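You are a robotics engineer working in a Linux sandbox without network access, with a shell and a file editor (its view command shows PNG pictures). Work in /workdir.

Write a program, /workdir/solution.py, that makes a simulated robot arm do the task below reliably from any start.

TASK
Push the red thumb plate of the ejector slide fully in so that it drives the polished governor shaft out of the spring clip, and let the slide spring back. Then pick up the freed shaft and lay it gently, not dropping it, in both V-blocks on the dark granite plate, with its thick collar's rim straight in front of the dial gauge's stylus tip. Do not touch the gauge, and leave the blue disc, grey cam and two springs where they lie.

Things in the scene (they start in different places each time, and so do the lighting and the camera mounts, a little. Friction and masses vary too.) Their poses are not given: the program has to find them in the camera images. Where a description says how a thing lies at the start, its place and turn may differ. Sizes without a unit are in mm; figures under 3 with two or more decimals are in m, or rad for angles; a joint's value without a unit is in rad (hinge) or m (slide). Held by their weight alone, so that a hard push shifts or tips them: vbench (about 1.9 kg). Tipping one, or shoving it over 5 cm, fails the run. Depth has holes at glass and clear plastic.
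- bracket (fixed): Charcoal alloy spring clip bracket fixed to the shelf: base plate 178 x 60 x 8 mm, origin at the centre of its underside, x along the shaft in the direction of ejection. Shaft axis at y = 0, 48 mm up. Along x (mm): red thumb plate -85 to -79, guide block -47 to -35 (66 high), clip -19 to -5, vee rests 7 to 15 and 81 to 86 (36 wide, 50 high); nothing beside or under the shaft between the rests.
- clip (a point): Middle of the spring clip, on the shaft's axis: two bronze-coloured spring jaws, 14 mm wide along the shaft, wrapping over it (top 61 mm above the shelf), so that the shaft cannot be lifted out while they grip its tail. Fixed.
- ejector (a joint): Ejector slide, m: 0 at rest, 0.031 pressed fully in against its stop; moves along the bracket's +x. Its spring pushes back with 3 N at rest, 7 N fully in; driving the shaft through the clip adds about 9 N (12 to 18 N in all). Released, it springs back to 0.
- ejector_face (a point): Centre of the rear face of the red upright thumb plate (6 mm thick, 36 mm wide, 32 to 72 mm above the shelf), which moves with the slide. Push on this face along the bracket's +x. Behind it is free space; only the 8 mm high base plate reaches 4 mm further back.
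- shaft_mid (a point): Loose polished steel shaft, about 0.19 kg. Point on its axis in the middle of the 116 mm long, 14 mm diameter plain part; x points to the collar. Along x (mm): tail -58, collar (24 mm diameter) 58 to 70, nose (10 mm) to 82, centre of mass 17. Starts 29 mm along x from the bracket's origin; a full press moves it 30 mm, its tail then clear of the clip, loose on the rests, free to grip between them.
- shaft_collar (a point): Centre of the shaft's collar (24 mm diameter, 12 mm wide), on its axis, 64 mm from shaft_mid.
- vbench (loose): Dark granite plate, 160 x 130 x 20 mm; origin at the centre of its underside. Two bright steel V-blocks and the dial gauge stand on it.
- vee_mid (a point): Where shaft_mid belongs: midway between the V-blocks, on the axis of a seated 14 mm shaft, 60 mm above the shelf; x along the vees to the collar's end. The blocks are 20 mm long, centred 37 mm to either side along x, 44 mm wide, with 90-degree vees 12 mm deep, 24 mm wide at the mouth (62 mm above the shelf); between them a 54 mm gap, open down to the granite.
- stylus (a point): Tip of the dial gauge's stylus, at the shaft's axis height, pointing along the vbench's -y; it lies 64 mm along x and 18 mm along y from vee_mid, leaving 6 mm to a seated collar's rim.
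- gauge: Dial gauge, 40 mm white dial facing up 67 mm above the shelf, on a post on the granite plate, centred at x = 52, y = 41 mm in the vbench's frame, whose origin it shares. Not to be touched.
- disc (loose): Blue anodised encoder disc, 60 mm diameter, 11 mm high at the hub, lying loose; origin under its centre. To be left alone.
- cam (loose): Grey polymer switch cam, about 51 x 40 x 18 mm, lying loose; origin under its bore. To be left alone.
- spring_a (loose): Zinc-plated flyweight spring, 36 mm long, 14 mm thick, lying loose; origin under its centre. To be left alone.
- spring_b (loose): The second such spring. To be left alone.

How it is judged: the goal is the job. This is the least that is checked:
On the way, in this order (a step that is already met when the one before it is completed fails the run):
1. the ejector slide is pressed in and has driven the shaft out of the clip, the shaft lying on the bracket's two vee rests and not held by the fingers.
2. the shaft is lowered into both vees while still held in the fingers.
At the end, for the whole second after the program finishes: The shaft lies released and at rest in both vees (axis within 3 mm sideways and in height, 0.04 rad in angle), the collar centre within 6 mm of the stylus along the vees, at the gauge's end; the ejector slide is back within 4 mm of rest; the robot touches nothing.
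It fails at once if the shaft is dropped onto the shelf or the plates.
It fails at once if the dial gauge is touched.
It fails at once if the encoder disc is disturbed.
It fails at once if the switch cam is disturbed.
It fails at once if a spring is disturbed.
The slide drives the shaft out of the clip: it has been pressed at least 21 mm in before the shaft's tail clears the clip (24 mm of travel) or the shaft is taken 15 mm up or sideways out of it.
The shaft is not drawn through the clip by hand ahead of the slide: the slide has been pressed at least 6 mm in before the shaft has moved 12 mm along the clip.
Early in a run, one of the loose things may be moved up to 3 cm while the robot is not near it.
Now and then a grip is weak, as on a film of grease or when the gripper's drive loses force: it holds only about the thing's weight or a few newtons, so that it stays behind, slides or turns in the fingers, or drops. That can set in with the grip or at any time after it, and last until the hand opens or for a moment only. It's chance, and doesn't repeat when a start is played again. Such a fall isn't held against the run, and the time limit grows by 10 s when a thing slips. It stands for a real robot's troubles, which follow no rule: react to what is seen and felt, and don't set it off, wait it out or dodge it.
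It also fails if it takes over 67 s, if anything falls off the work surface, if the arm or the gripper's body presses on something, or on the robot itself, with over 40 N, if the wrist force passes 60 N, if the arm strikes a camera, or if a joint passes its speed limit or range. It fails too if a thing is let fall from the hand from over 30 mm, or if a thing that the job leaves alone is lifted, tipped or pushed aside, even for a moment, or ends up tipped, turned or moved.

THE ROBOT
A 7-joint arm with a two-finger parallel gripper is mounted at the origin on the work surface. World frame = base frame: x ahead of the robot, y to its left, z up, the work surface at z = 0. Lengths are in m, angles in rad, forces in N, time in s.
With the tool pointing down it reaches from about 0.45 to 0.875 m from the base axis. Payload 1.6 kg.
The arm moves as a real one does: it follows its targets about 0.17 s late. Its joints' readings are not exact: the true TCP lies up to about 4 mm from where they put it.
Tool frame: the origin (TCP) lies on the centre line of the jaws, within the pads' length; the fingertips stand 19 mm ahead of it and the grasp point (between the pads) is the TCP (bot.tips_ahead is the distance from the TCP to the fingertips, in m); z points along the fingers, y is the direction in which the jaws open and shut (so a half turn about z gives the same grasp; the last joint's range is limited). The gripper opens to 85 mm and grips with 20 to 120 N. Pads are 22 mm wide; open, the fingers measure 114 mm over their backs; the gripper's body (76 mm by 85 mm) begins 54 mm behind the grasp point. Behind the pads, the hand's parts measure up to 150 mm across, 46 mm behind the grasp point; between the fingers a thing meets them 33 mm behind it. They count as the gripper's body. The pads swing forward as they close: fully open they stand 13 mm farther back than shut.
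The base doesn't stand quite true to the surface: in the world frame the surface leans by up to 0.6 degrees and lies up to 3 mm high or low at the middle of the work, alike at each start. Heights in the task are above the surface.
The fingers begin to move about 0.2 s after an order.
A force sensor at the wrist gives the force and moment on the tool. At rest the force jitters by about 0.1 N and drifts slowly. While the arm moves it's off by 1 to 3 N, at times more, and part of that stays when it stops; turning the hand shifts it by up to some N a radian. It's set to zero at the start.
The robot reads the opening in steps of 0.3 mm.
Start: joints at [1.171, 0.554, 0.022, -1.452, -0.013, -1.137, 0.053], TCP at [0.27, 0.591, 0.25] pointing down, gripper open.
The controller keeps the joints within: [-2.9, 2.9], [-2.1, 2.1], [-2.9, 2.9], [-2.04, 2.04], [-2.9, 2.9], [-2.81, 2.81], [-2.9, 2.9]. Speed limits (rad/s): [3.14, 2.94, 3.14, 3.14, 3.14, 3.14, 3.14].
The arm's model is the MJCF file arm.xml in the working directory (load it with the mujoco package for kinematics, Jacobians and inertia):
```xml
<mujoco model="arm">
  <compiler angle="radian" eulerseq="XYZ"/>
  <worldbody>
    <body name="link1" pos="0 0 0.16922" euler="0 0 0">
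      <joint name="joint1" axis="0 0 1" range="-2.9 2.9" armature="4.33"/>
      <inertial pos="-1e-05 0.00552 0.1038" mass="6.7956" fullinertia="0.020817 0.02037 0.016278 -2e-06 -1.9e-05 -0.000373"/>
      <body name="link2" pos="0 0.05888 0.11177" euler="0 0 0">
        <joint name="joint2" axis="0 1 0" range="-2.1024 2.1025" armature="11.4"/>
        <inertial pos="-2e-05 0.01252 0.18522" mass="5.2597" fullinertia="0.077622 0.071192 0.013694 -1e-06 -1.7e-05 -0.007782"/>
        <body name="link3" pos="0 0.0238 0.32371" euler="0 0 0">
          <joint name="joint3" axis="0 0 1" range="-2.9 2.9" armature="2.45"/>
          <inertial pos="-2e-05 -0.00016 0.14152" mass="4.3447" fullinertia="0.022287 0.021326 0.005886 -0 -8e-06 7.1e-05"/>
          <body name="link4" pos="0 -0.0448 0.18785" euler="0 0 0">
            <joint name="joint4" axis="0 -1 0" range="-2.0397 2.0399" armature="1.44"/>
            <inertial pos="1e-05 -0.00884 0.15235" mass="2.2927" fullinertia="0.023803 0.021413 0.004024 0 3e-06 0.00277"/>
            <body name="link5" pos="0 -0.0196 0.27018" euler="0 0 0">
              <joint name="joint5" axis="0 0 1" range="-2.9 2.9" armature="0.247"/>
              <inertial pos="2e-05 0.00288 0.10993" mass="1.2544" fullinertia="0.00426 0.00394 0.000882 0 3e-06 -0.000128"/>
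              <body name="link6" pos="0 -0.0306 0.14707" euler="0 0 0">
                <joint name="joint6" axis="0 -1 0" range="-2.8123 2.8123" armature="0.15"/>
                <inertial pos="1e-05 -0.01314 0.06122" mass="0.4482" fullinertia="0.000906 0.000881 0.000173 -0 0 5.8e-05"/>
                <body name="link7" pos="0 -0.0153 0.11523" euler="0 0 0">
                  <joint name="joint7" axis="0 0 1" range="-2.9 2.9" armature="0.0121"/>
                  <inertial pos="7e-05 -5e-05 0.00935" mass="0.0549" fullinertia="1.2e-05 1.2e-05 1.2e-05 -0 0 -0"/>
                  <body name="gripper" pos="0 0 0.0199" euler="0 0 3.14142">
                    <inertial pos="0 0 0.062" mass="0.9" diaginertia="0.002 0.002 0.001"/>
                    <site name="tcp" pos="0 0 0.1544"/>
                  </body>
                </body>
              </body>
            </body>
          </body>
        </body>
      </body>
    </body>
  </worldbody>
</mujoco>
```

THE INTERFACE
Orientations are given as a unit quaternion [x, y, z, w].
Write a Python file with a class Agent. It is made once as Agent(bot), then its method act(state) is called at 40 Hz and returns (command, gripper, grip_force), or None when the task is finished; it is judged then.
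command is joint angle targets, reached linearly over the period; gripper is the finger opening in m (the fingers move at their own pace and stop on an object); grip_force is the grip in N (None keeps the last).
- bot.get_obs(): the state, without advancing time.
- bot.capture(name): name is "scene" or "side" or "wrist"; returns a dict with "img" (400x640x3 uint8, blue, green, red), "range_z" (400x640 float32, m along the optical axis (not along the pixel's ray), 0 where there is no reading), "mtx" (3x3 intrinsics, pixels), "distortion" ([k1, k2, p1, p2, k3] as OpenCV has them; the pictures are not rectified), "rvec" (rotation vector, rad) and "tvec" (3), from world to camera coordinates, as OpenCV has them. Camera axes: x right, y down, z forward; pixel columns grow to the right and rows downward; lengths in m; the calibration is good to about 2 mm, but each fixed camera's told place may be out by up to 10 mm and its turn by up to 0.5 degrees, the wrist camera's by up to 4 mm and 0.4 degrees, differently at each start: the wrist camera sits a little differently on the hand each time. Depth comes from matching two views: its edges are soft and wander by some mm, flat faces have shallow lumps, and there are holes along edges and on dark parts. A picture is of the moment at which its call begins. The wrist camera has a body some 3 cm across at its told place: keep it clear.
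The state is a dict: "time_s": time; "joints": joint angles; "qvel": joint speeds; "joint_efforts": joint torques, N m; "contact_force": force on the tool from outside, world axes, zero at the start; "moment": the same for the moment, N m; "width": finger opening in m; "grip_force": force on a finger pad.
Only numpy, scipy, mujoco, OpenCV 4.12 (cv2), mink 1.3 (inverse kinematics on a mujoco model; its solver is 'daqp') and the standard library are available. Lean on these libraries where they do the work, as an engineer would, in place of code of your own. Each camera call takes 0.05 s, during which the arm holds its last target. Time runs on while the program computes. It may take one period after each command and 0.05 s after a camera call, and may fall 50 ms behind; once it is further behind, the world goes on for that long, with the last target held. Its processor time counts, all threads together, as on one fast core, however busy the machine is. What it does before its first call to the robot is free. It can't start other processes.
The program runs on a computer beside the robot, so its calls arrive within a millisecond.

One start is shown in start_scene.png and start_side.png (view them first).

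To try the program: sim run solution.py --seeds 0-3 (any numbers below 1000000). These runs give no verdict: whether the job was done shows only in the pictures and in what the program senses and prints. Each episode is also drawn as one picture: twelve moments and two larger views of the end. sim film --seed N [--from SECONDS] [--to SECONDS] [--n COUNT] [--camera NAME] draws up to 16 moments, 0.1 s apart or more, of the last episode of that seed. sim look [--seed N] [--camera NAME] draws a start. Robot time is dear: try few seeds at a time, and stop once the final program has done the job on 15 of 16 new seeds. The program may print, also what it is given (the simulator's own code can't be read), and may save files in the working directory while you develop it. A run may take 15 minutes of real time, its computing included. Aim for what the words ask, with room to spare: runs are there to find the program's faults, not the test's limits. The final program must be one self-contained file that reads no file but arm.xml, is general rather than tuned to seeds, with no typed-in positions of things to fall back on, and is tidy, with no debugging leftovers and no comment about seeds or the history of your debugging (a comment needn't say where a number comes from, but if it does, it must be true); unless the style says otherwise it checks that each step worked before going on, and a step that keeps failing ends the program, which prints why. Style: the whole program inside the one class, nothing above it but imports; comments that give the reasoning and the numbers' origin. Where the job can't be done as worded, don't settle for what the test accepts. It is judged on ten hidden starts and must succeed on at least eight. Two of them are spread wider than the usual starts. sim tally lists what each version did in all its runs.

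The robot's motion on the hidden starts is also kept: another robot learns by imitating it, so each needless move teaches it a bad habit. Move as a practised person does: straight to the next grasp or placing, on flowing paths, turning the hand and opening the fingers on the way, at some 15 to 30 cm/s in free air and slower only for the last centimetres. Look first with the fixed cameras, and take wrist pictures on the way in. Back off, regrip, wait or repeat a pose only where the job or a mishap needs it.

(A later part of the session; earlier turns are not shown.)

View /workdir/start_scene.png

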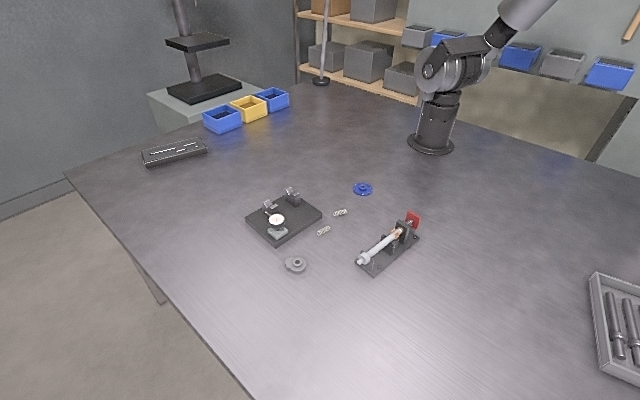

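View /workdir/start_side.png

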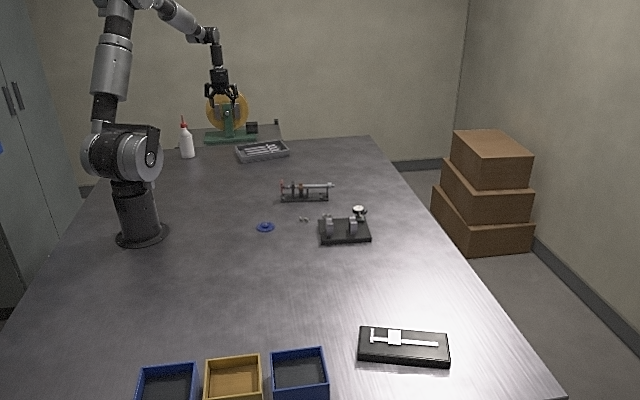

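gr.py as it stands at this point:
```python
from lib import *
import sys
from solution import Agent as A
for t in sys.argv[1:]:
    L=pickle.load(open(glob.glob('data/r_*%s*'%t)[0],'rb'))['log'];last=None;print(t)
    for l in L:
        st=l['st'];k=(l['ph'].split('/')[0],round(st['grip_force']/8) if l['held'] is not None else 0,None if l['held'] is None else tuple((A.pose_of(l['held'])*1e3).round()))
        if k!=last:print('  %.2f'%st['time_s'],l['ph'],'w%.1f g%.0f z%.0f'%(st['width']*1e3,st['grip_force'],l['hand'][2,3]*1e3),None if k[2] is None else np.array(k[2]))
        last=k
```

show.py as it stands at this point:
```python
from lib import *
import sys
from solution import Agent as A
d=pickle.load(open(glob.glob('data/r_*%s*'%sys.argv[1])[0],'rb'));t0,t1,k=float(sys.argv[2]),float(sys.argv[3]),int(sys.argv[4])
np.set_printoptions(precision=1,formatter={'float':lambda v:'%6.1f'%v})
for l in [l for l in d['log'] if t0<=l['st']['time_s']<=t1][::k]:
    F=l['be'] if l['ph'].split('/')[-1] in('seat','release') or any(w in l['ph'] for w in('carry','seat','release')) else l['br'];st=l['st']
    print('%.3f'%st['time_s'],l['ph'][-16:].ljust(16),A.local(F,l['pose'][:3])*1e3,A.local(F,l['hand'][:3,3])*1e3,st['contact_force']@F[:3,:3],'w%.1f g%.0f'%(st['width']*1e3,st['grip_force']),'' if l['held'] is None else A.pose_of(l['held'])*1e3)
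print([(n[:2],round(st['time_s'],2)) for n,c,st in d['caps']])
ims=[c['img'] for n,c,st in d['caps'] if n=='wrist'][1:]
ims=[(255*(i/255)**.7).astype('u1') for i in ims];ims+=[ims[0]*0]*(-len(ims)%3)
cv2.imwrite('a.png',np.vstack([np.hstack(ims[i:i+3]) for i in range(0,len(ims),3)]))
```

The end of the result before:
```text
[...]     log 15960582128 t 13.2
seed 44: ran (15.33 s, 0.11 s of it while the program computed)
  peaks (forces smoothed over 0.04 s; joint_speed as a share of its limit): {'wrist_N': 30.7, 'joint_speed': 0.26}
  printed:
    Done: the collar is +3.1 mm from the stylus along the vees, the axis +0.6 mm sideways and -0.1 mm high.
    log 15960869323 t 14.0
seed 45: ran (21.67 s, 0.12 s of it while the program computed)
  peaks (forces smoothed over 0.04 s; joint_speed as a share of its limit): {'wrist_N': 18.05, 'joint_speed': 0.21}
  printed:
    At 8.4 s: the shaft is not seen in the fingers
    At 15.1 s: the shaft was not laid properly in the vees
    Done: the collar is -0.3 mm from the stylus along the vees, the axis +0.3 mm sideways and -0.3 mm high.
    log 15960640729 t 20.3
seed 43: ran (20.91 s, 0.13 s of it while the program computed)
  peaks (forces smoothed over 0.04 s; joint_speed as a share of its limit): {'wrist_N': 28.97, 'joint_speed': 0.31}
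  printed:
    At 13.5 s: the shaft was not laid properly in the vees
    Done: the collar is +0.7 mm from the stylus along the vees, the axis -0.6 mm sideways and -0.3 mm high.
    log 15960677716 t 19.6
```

```bash
cd /workdir; python3 gr.py 582128 869323 677716 640729;  python3 show.py 677716 9.5 13.5 5; python3 show.py 869323 10.5 13.2 4;python3 show.py 640729 0 0 1; python3 - <<'E'
import cv2
a=cv2.imread('a.png');cv2.imwrite('a.png',a[400:2400])
E
```

View /workdir/a.png

```text
582128
  0.00 eject/follow w85.5 g0 z250 None
  3.98 pick/follow w-0.0 g7 z67 None
  6.43 carry/follow w12.0 g55 z51 [ 8. -0. -1. -0.  1.]
  7.28 carry/follow w13.4 g12 z142 [ 8. -0. -1. -0.  1.]
  7.31 carry/follow w13.7 g3 z143 [ 8. -0. -1. -0.  1.]
  7.53 carry/follow w12.0 g56 z151 [ 8. -0. -1. -0.  1.]
  7.76 carry/follow w12.0 g59 z154 [  4.   0. -10.  -8. 874.]
  8.16 carry/follow w12.0 g59 z190 [  4.   0. -10.  -4. 876.]
  8.53 carry/follow w12.0 g59 z173 [  4.  -0. -10.   5. 877.]
  8.98 seat w12.0 g59 z120 [  4.  -0. -10.   5. 877.]
  9.63 seat w13.4 g16 z106 [  4.  -0. -10.   5. 877.]
  9.66 seat w13.7 g9 z105 [  4.  -0. -10.   5. 877.]
  12.06 seat w12.0 g59 z65 [ 12.  -1.  -6.  16. 236.]
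  12.13 release/until w12.0 g58 z65 None
  13.21  w36.0 g0 z131 None
869323
  0.00 eject/follow w85.5 g0 z250 None
  3.78 pick/follow w-0.0 g6 z66 None
  6.26 carry/follow w12.0 g57 z50 [ 8. -0. -1. -0.  1.]
  7.18 carry/follow w13.4 g12 z131 [ 8. -0. -1. -0.  1.]
  7.21 carry/follow w13.7 g3 z132 [ 8. -0. -1. -0.  1.]
  7.38 carry/follow w12.0 g56 z136 [ 8. -0. -1. -0.  1.]
  7.63 carry/follow w12.9 g32 z139 [ 8. -0. -1. -0.  1.]
  7.66 carry/follow w11.7 g59 z140 [ 8. -0. -1. -0.  1.]
  7.68 carry/follow w11.7 g61 z140 [ 8. -0. -1. -0.  1.]
  8.36 carry/follow w11.7 g61 z141 [  4.   1. -14. -22. 933.]
  8.71 carry/follow w11.7 g61 z183 [  4.   0. -14.  -5. 935.]
  9.08 carry/follow w11.7 g61 z178 [  4.   1. -14. -33. 937.]
  9.58 seat w11.7 g61 z126 [  4.   1. -14. -33. 937.]
  10.08 seat w13.2 g17 z116 [  4.   1. -14. -33. 937.]
  10.11 seat w13.4 g9 z115 [  4.   1. -14. -33. 937.]
  12.33 seat w13.7 g12 z68 [  4.   1. -14. -33. 937.]
  12.91 release/until w12.0 g58 z66 None
  13.98  w36.0 g0 z131 None
677716
  0.00 eject/follow w85.5 g0 z250 None
  4.23 pick/follow w-0.0 g7 z65 None
  6.68 carry/follow w12.0 g58 z49 [-2. -0. -1. -0.  1.]
  7.53 carry/follow w13.4 g11 z135 [-2. -0. -1. -0.  1.]
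  7.56 carry/follow w13.7 g3 z137 [-2. -0. -1. -0.  1.]
  7.78 carry/follow w12.0 g55 z144 [-2. -0. -1. -0.  1.]
  8.03 carry/follow w12.9 g30 z147 [-2. -0. -1. -0.  1.]
  8.06 carry/follow w13.2 g18 z147 [-2. -0. -1. -0.  1.]
  8.11 carry/follow w12.3 g43 z147 [-2. -0. -1. -0.  1.]
  8.13 carry/follow w11.7 g61 z147 [-2. -0. -1. -0.  1.]
  8.16 carry/follow w11.7 g61 z147 [ -1.   1.  -8. -16. 771.]
  8.53 carry/follow w11.7 g61 z187 [ -2.   1.  -8. -11. 767.]
  8.91 carry/follow w11.7 g61 z174 [ -1.   1.  -8. -13. 769.]
  9.33 seat w11.7 g61 z123 [ -1.   1.  -8. -13. 769.]
  10.11 seat w13.2 g17 z103 [ -1.   1.  -8. -13. 769.]
  10.13 seat w13.4 g8 z102 [ -1.   1.  -8. -13. 769.]
  12.43 release/until w12.0 g58 z66 None
  13.51 take_stock/follow w36.0 g0 z130 None
  14.03 pick/follow w36.0 g0 z134 None
  16.01 carry/follow w12.0 g59 z60 [-2.  0. -1. -0.  1.]
  16.58 carry/follow w11.7 g58 z97 [ -3.   0.  -4.  -8. 219.]
  17.13 seat w11.7 g58 z75 [ -3.   0.  -4.  -8. 219.]
  18.13 seat w11.7 g60 z64 [ -3.   0.  -4.  -8. 219.]
  18.16 seat w13.2 g16 z64 [ -3.   0.  -4.  -8. 219.]
  18.18 seat w13.4 g9 z64 [ -3.   0.  -4.  -8. 219.]
  18.48 release/until w12.0 g59 z64 None
  19.56  w36.0 g0 z129 None
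640729
  0.00 eject/follow w85.5 g0 z250 None
  3.65 pick/follow w-0.0 g7 z64 None
  6.12 carry/follow w12.0 g59 z47 [-7. -0. -1. -0.  1.]
  8.10 carry/follow w14.6 g0 z152 [-7. -0. -1. -0.  1.]
  8.45 take_stock/follow w18.0 g0 z149 [-7. -0. -1. -0.  1.]
  8.68 take_stock/until w1.1 g0 z147 None
  9.53 pick/follow w36.0 g0 z146 None
  11.28 carry/follow w12.0 g45 z23 [-22.   1. -14.   1.   1.]
  11.30 carry/follow w11.4 g61 z23 [-22.   1. -14.   1.   1.]
  11.45 carry/follow w11.4 g60 z24 [-22.   1. -14.   1.   1.]
  12.15 carry/follow w11.4 g60 z150 [-22.   1. -14. -10.  10.]
  12.60 carry/follow w11.4 g60 z170 [-22.   1. -14. -11.   7.]
  13.00 carry/follow w11.4 g60 z138 [-22.   1. -14. -14.  11.]
  13.45 seat w11.4 g60 z81 [-22.   1. -14. -14.  11.]
  13.78 seat w11.4 g60 z76 [-22.   1. -14. -14.  11.]
  13.93 seat w11.4 g60 z75 [-22.   1. -13. -13.  32.]
  14.00 release/until w11.4 g60 z75 None
  15.07 take_stock/follow w36.0 g0 z142 None
  15.60 pick/follow w36.0 g0 z145 None
  17.50 carry/follow w12.0 g59 z60 [-7.  0. -1. -0.  1.]
  18.05 carry/follow w12.0 g58 z96 [-7.  0. -1. -6. 10.]
  18.52 seat w12.0 g58 z67 [-7.  0. -1. -6. 10.]
  19.25 release/until w12.0 g59 z60 None
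  20.32  w36.0 g0 z126 None
9.508 seat             [ -11.9  -22.5  111.8] [ -11.5  -22.3  117.0] [   0.4   -0.7   -1.4] w11.7 g61 [  -1.5    0.6   -8.1  -12.8  769.2]
9.633 seat             [ -12.0  -22.5  108.7] [ -11.5  -22.3  114.1] [   0.7   -1.4   -1.8] w11.7 g61 [  -1.5    0.6   -8.1  -12.8  769.2]
9.758 seat             [ -12.0  -22.5  105.6] [ -11.1  -22.5  110.8] [   1.6   -2.4    0.3] w11.7 g61 [  -1.5    0.6   -8.1  -12.8  769.2]
9.883 seat             [ -12.0  -22.5  102.4] [ -10.1  -22.7  108.1] [   3.1   -1.0    4.2] w11.7 g61 [  -1.5    0.6   -8.1  -12.8  769.2]
10.008 seat             [ -12.1  -22.5   99.3] [  -8.9  -22.9  105.6] [   4.9   -1.0    8.3] w11.7 g62 [  -1.5    0.6   -8.1  -12.8  769.2]
10.133 seat             [ -12.1  -22.5   96.2] [  -9.1  -22.9  102.4] [   3.4   -1.4   -0.4] w13.4 g8 [  -1.5    0.6   -8.1  -12.8  769.2]
10.258 seat             [ -12.1  -22.5   93.1] [ -12.5  -22.3   97.4] [   3.4   -1.3   -1.5] w13.7 g7 [  -1.5    0.6   -8.1  -12.8  769.2]
10.383 seat             [ -12.2  -22.5   89.9] [ -12.5  -22.3   94.2] [   1.1   -1.8    0.9] w13.7 g7 [  -1.5    0.6   -8.1  -12.8  769.2]
10.508 seat             [ -12.2  -22.5   86.8] [ -12.4  -22.3   91.3] [   1.3   -1.8    0.6] w13.7 g7 [  -1.5    0.6   -8.1  -12.8  769.2]
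10.633 seat             [ -12.2  -22.5   83.7] [ -12.3  -22.4   88.3] [   1.5   -1.9    0.9] w13.7 g7 [  -1.5    0.6   -8.1  -12.8  769.2]
10.758 seat             [ -12.3  -22.5   80.6] [ -12.3  -22.4   85.1] [   1.1   -1.8    0.9] w13.7 g7 [  -1.5    0.6   -8.1  -12.8  769.2]
10.883 seat             [ -12.3  -22.5   77.4] [ -12.3  -22.4   82.0] [   0.6   -1.4    0.9] w13.7 g7 [  -1.5    0.6   -8.1  -12.8  769.2]
11.008 seat             [ -12.3  -22.5   74.3] [ -12.4  -22.4   78.8] [   0.8   -1.6    1.3] w13.7 g7 [  -1.5    0.6   -8.1  -12.8  769.2]
11.133 seat             [ -12.4  -22.5   71.4] [ -12.4  -22.3   75.7] [   0.5   -1.6    1.1] w13.7 g7 [  -1.5    0.6   -8.1  -12.8  769.2]
11.258 seat             [ -12.4  -22.5   69.4] [ -12.5  -22.4   72.7] [  -0.0   -1.2    0.9] w13.7 g6 [  -1.5    0.6   -8.1  -12.8  769.2]
11.383 seat             [ -12.4  -22.5   68.1] [ -12.6  -22.4   70.3] [   0.4   -0.7    1.4] w13.7 g6 [  -1.5    0.6   -8.1  -12.8  769.2]
11.508 seat             [ -12.4  -22.5   67.3] [ -12.2  -22.3   69.2] [  -0.6    3.0    9.0] w13.7 g7 [  -1.5    0.6   -8.1  -12.8  769.2]
11.633 seat             [ -12.4  -22.5   66.5] [ -11.8  -22.4   68.5] [  -0.4    3.3   10.4] w13.7 g8 [  -1.5    0.6   -8.1  -12.8  769.2]
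11.758 seat             [ -12.4  -22.5   65.8] [ -11.4  -22.5   67.9] [  -0.6    2.5   11.2] w13.7 g9 [  -1.5    0.6   -8.1  -12.8  769.2]
11.883 seat             [ -12.4  -22.5   65.0] [ -11.2  -22.5   67.4] [  -1.2    3.3   14.3] w13.7 g10 [  -1.5    0.6   -8.1  -12.8  769.2]
12.008 seat             [ -12.4  -22.5   64.3] [ -11.1  -22.5   66.9] [  -1.8    3.4   15.5] w13.7 g10 [  -1.5    0.6   -8.1  -12.8  769.2]
12.133 seat             [ -12.4  -22.5   63.5] [ -11.0  -22.5   66.2] [  -1.3    3.2   16.8] w13.7 g11 [  -1.5    0.6   -8.1  -12.8  769.2]
12.258 at/tighten/until [ -12.4  -22.5   64.1] [ -10.9  -22.5   65.6] [  -1.2    3.8   17.7] w13.7 g11 [  -1.5    0.6   -8.1  -12.8  769.2]
12.383 at/tighten/until [ -12.4  -22.5   64.1] [ -10.9  -22.5   65.5] [  -1.1    3.9   16.5] w13.7 g11 [  -1.5    0.6   -8.1  -12.8  769.2]
12.558 release/until    [  -9.4  -22.7   64.2] [  -7.7  -22.8   65.7] [  -2.1    3.8   28.7] w12.0 g58 
12.683 release/until    [  -9.4  -22.7   64.2] [  -7.7  -22.9   65.7] [  -2.0    3.7   28.6] w12.0 g58 
12.808 release/follow   [  -9.4  -22.7   69.2] [  -9.2  -22.8   64.4] [   0.2   -1.0   -0.4] w28.9 g0 
12.933 release/follow   [  -9.2  -22.7   86.7] [ -10.7  -22.5   65.2] [   0.5   -0.7   -0.1] w36.0 g0 
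13.058 release/follow   [  -9.0  -22.7  107.3] [ -11.5  -22.4   76.6] [   0.4   -0.6   -0.8] w36.0 g0 
13.183 release/follow   [  -8.8  -22.7  121.9] [  -9.4  -22.7   97.7] [   0.5   -1.6    0.2] w36.0 g0 
13.308 release/follow   [  -8.8  -22.7  130.7] [  -8.6  -22.8  115.5] [   0.1   -0.4    0.9] w36.0 g0 
13.433 release/follow   [  -8.7  -22.7  133.8] [  -8.5  -22.8  126.7] [   0.9   -1.1    0.5] w36.0 g0 
[('wr', 0.0), ('sc', 0.0), ('wr', 1.98), ('wr', 2.46), ('wr', 5.31), ('wr', 5.68), ('wr', 8.16), ('wr', 8.53), ('wr', 8.91), ('wr', 12.43), ('wr', 13.51), ('wr', 13.78), ('wr', 14.03), ('wr', 15.06), ('wr', 16.58), ('wr', 18.48), ('wr', 19.56)]
10.508 seat             [ -20.4  -23.1   97.0] [ -20.3  -22.9  101.4] [   3.0   -1.6   -1.2] w13.7 g7 [   3.6    1.0  -13.9  -33.3  937.3]
10.608 seat             [ -20.4  -23.1   94.5] [ -20.3  -22.9   99.0] [   1.8   -1.6    0.4] w13.7 g7 [   3.6    1.0  -13.9  -33.3  937.3]
10.708 seat             [ -20.4  -23.1   92.0] [ -20.4  -23.0   96.5] [   1.3   -3.3    0.2] w13.7 g7 [   3.6    1.0  -13.9  -33.3  937.3]
10.808 seat             [ -20.4  -23.1   89.5] [ -20.5  -23.0   94.1] [   0.8   -3.3   -0.0] w13.7 g8 [   3.6    1.0  -13.9  -33.3  937.3]
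10.908 seat             [ -20.4  -23.1   87.0] [ -20.4  -23.0   91.6] [   1.3   -3.1    0.7] w13.7 g8 [   3.6    1.0  -13.9  -33.3  937.3]
11.008 seat             [ -20.4  -23.1   84.5] [ -20.5  -23.1   89.1] [   0.8   -3.7    0.7] w13.7 g8 [   3.6    1.0  -13.9  -33.3  937.3]
11.108 seat             [ -20.4  -23.1   82.0] [ -20.5  -23.2   86.6] [   0.3   -3.4    0.5] w13.7 g8 [   3.6    1.0  -13.9  -33.3  937.3]
11.208 seat             [ -20.4  -23.1   79.5] [ -20.5  -23.2   84.1] [   0.8   -3.9    0.5] w13.7 g8 [   3.6    1.0  -13.9  -33.3  937.3]
11.308 seat             [ -20.4  -23.1   77.0] [ -20.5  -23.2   81.6] [  -0.0   -3.9    0.3] w13.7 g8 [   3.6    1.0  -13.9  -33.3  937.3]
11.408 seat             [ -20.4  -23.1   74.5] [ -20.5  -23.2   79.1] [   0.4   -3.4    0.5] w13.7 g8 [   3.6    1.0  -13.9  -33.3  937.3]
11.508 seat             [ -20.4  -23.1   72.0] [ -20.5  -23.1   76.6] [   0.3   -3.6    0.5] w13.7 g8 [   3.6    1.0  -13.9  -33.3  937.3]
11.608 seat             [ -20.4  -23.1   69.8] [ -20.5  -23.1   74.0] [   0.4   -4.1   -0.1] w13.7 g8 [   3.6    1.0  -13.9  -33.3  937.3]
11.708 seat             [ -20.4  -23.1   68.2] [ -20.5  -23.1   71.6] [   0.2   -3.7   -0.0] w13.7 g8 [   3.6    1.0  -13.9  -33.3  937.3]
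11.808 seat             [ -20.4  -23.1   67.0] [ -20.5  -23.1   69.5] [   0.5   -4.1    0.6] w13.7 g9 [   3.6    1.0  -13.9  -33.3  937.3]
11.908 seat             [ -20.4  -23.1   66.2] [ -20.4  -22.9   68.2] [  -0.2    0.7    9.8] w13.7 g11 [   3.6    1.0  -13.9  -33.3  937.3]
12.008 seat             [ -20.4  -23.1   65.6] [ -20.1  -22.9   67.7] [  -0.1    0.5    9.7] w13.7 g11 [   3.6    1.0  -13.9  -33.3  937.3]
12.108 seat             [ -20.4  -23.1   65.0] [ -19.8  -23.0   67.1] [   0.2    1.3   11.0] w13.7 g11 [   3.6    1.0  -13.9  -33.3  937.3]
12.208 seat             [ -20.4  -23.1   64.4] [ -19.7  -23.1   66.5] [   0.1    1.5   11.4] w13.7 g12 [   3.6    1.0  -13.9  -33.3  937.3]
12.308 seat             [ -20.4  -23.1   63.8] [ -19.5  -23.1   66.0] [   0.1    1.3   12.3] w13.7 g12 [   3.6    1.0  -13.9  -33.3  937.3]
12.408 seat             [ -20.4  -23.1   63.2] [ -19.4  -23.2   65.6] [  -1.3    1.2   16.3] w13.7 g12 [   3.6    1.0  -13.9  -33.3  937.3]
12.508 seat             [ -20.4  -23.1   62.6] [ -19.4  -23.2   65.4] [  -2.9    1.9   19.7] w13.7 g13 [   3.6    1.0  -13.9  -33.3  937.3]
12.608 seat             [ -20.4  -23.1   62.0] [ -19.3  -23.2   65.0] [  -3.5    2.1   22.3] w13.7 g13 [   3.6    1.0  -13.9  -33.3  937.3]
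12.708 at/tighten/until [ -20.4  -23.1   62.5] [ -19.2  -23.2   64.4] [  -2.7    2.1   20.1] w13.7 g13 [   3.6    1.0  -13.9  -33.3  937.3]
12.808 at/tighten/until [ -20.4  -23.1   62.5] [ -19.2  -23.2   64.2] [  -2.4    2.1   21.0] w13.7 g13 [   3.6    1.0  -13.9  -33.3  937.3]
12.908 release/until    [ -21.0  -22.5   62.5] [ -19.7  -22.7   64.4] [  -5.1    2.3   33.7] w12.0 g58 
13.058 release/until    [ -21.0  -22.5   62.5] [ -19.4  -22.9   64.4] [  -4.2    1.2   30.6] w12.0 g58 
13.158 release/until    [ -21.0  -22.5   62.5] [ -19.6  -22.9   63.8] [   2.3   -2.8    3.6] w12.6 g30 
[('wr', 0.0), ('sc', 0.0), ('wr', 1.53), ('wr', 1.98), ('wr', 4.91), ('wr', 5.26), ('wr', 8.36), ('wr', 8.71), ('wr', 9.08), ('wr', 12.91), ('wr', 13.98)]
0.000 eject/follow     [-122.3  316.4  246.1] [-122.5  316.8  246.1] [   0.0    0.0    0.0] w85.5 g0 
[('wr', 0.0), ('sc', 0.0), ('wr', 1.4), ('wr', 1.88), ('wr', 4.78), ('wr', 5.12), ('wr', 8.22), ('wr', 8.68), ('wr', 9.28), ('wr', 9.53), ('wr', 10.32), ('wr', 12.15), ('wr', 12.6), ('wr', 13.0), ('wr', 13.93), ('wr', 14.0), ('wr', 15.07), ('wr', 15.35), ('wr', 15.6), ('wr', 16.55), ('wr', 18.05), ('wr', 19.25), ('wr', 20.32)]
```

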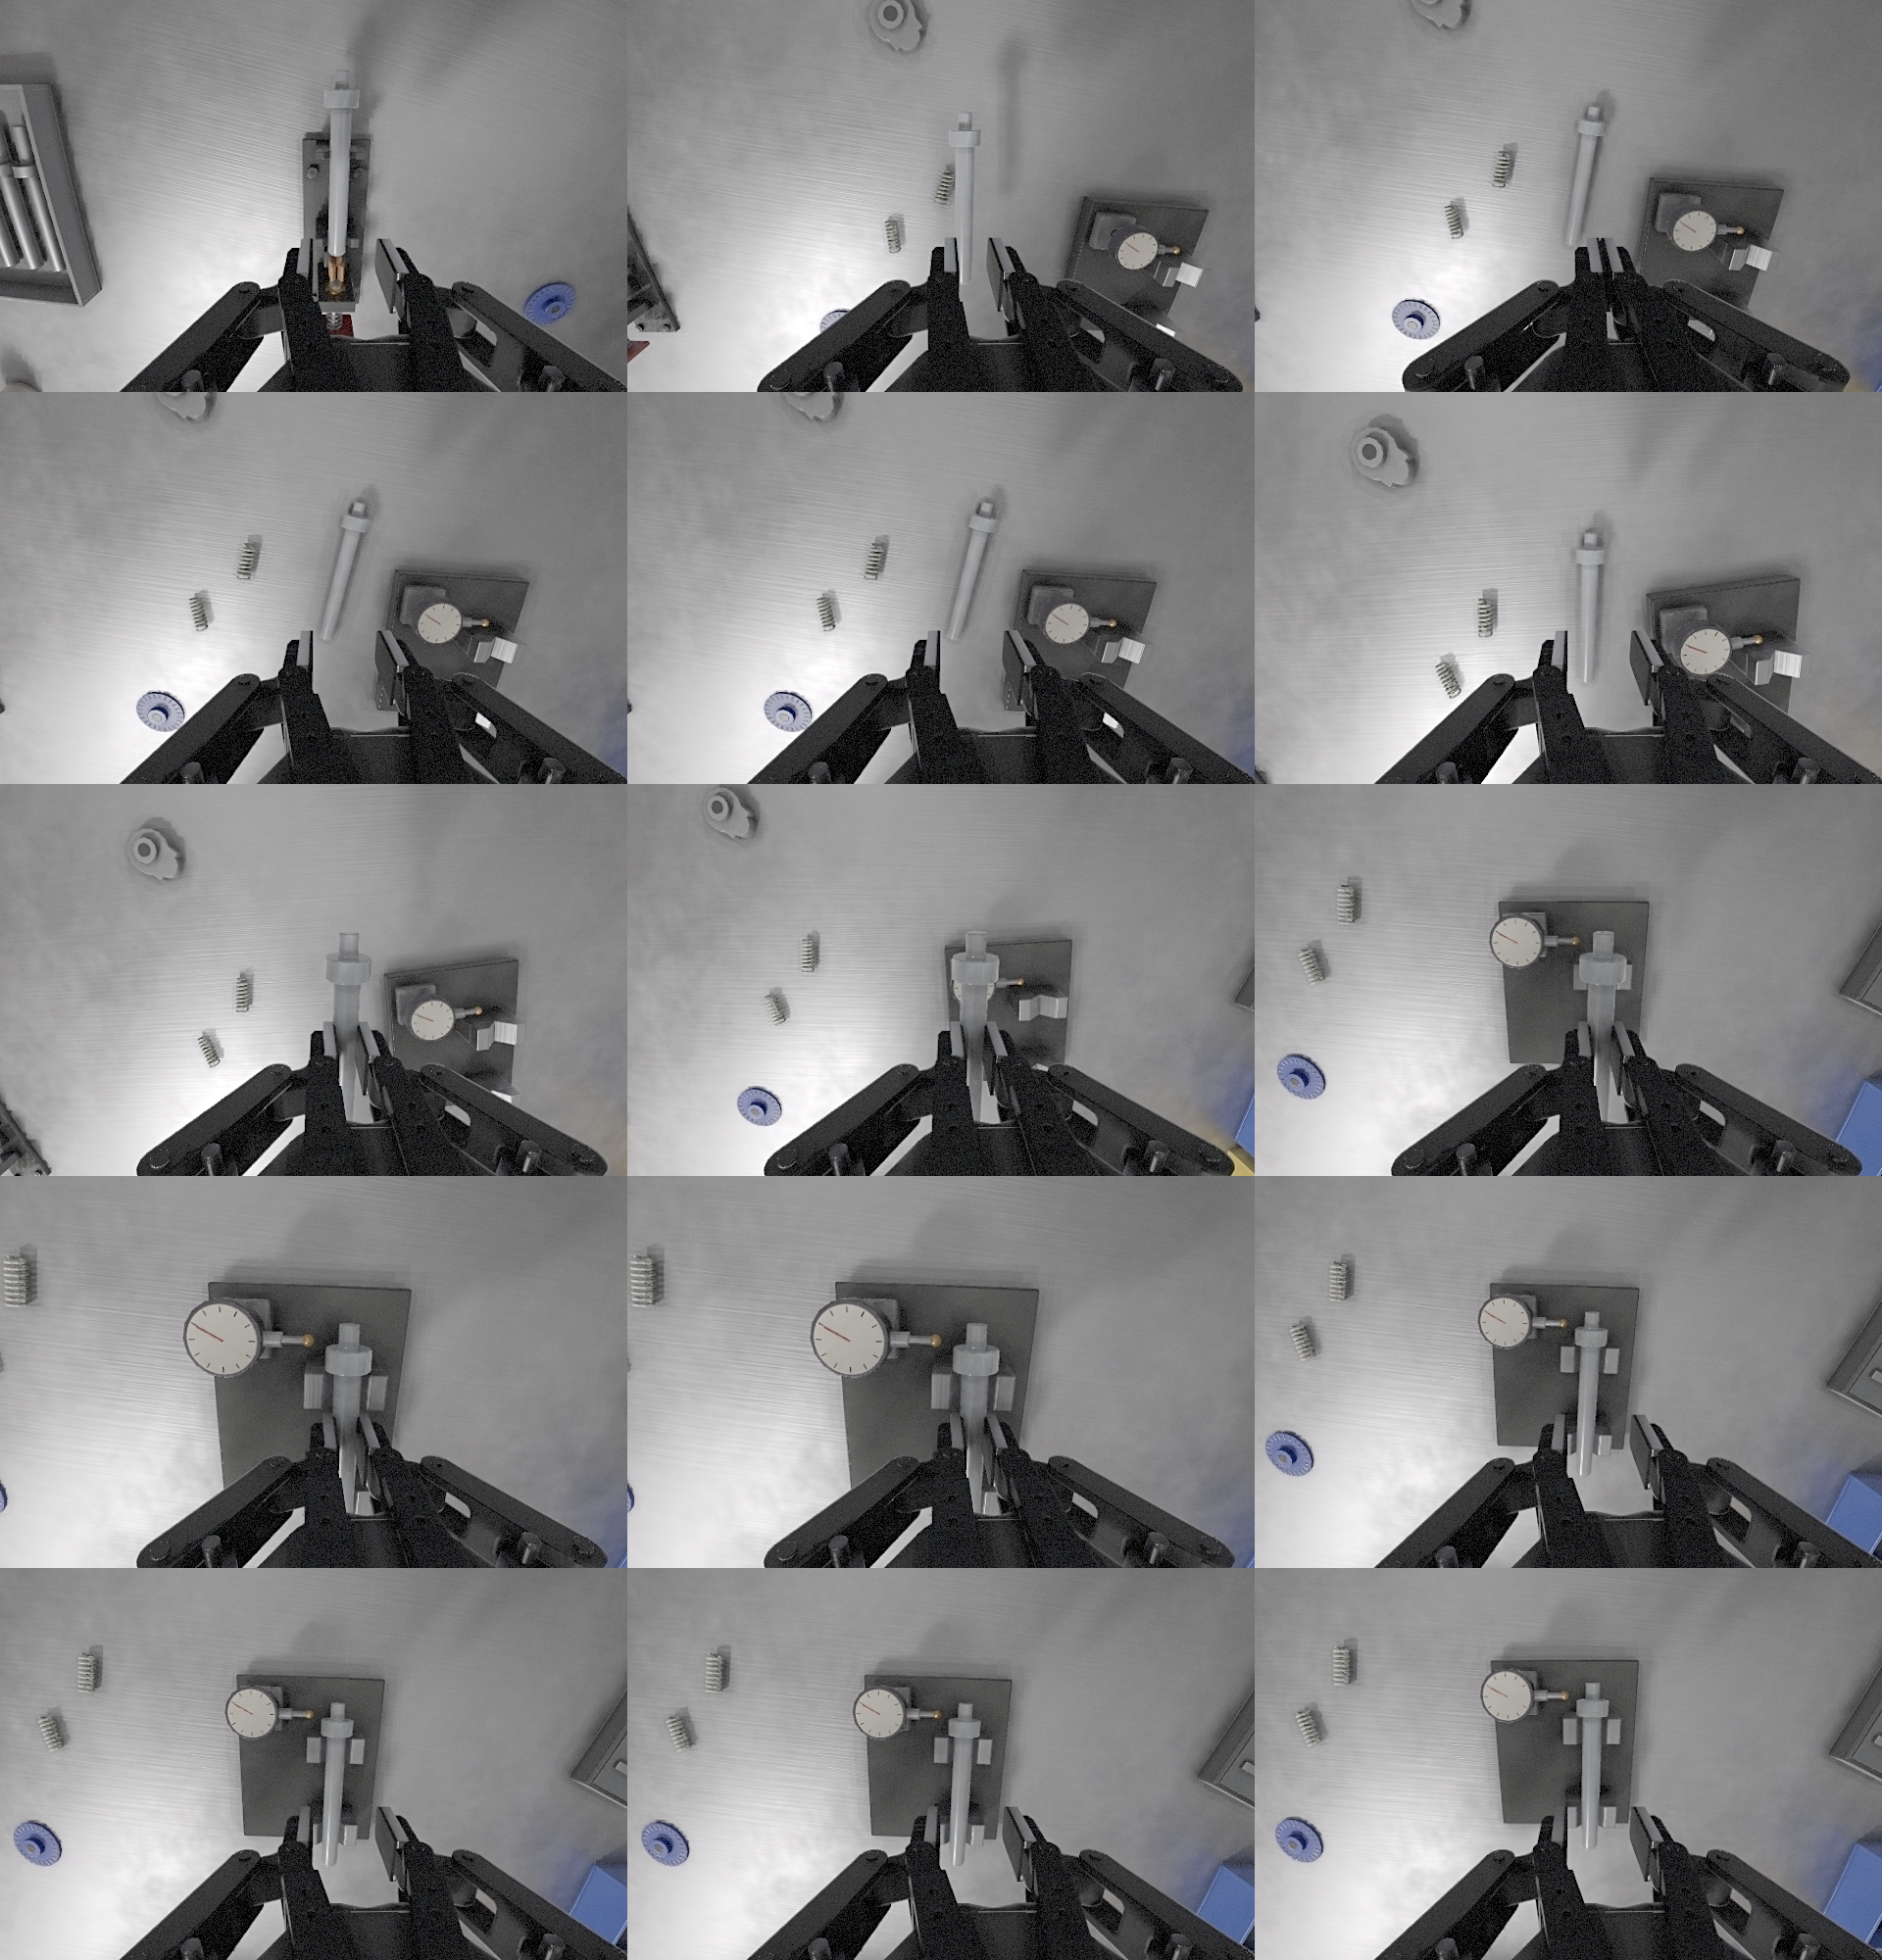

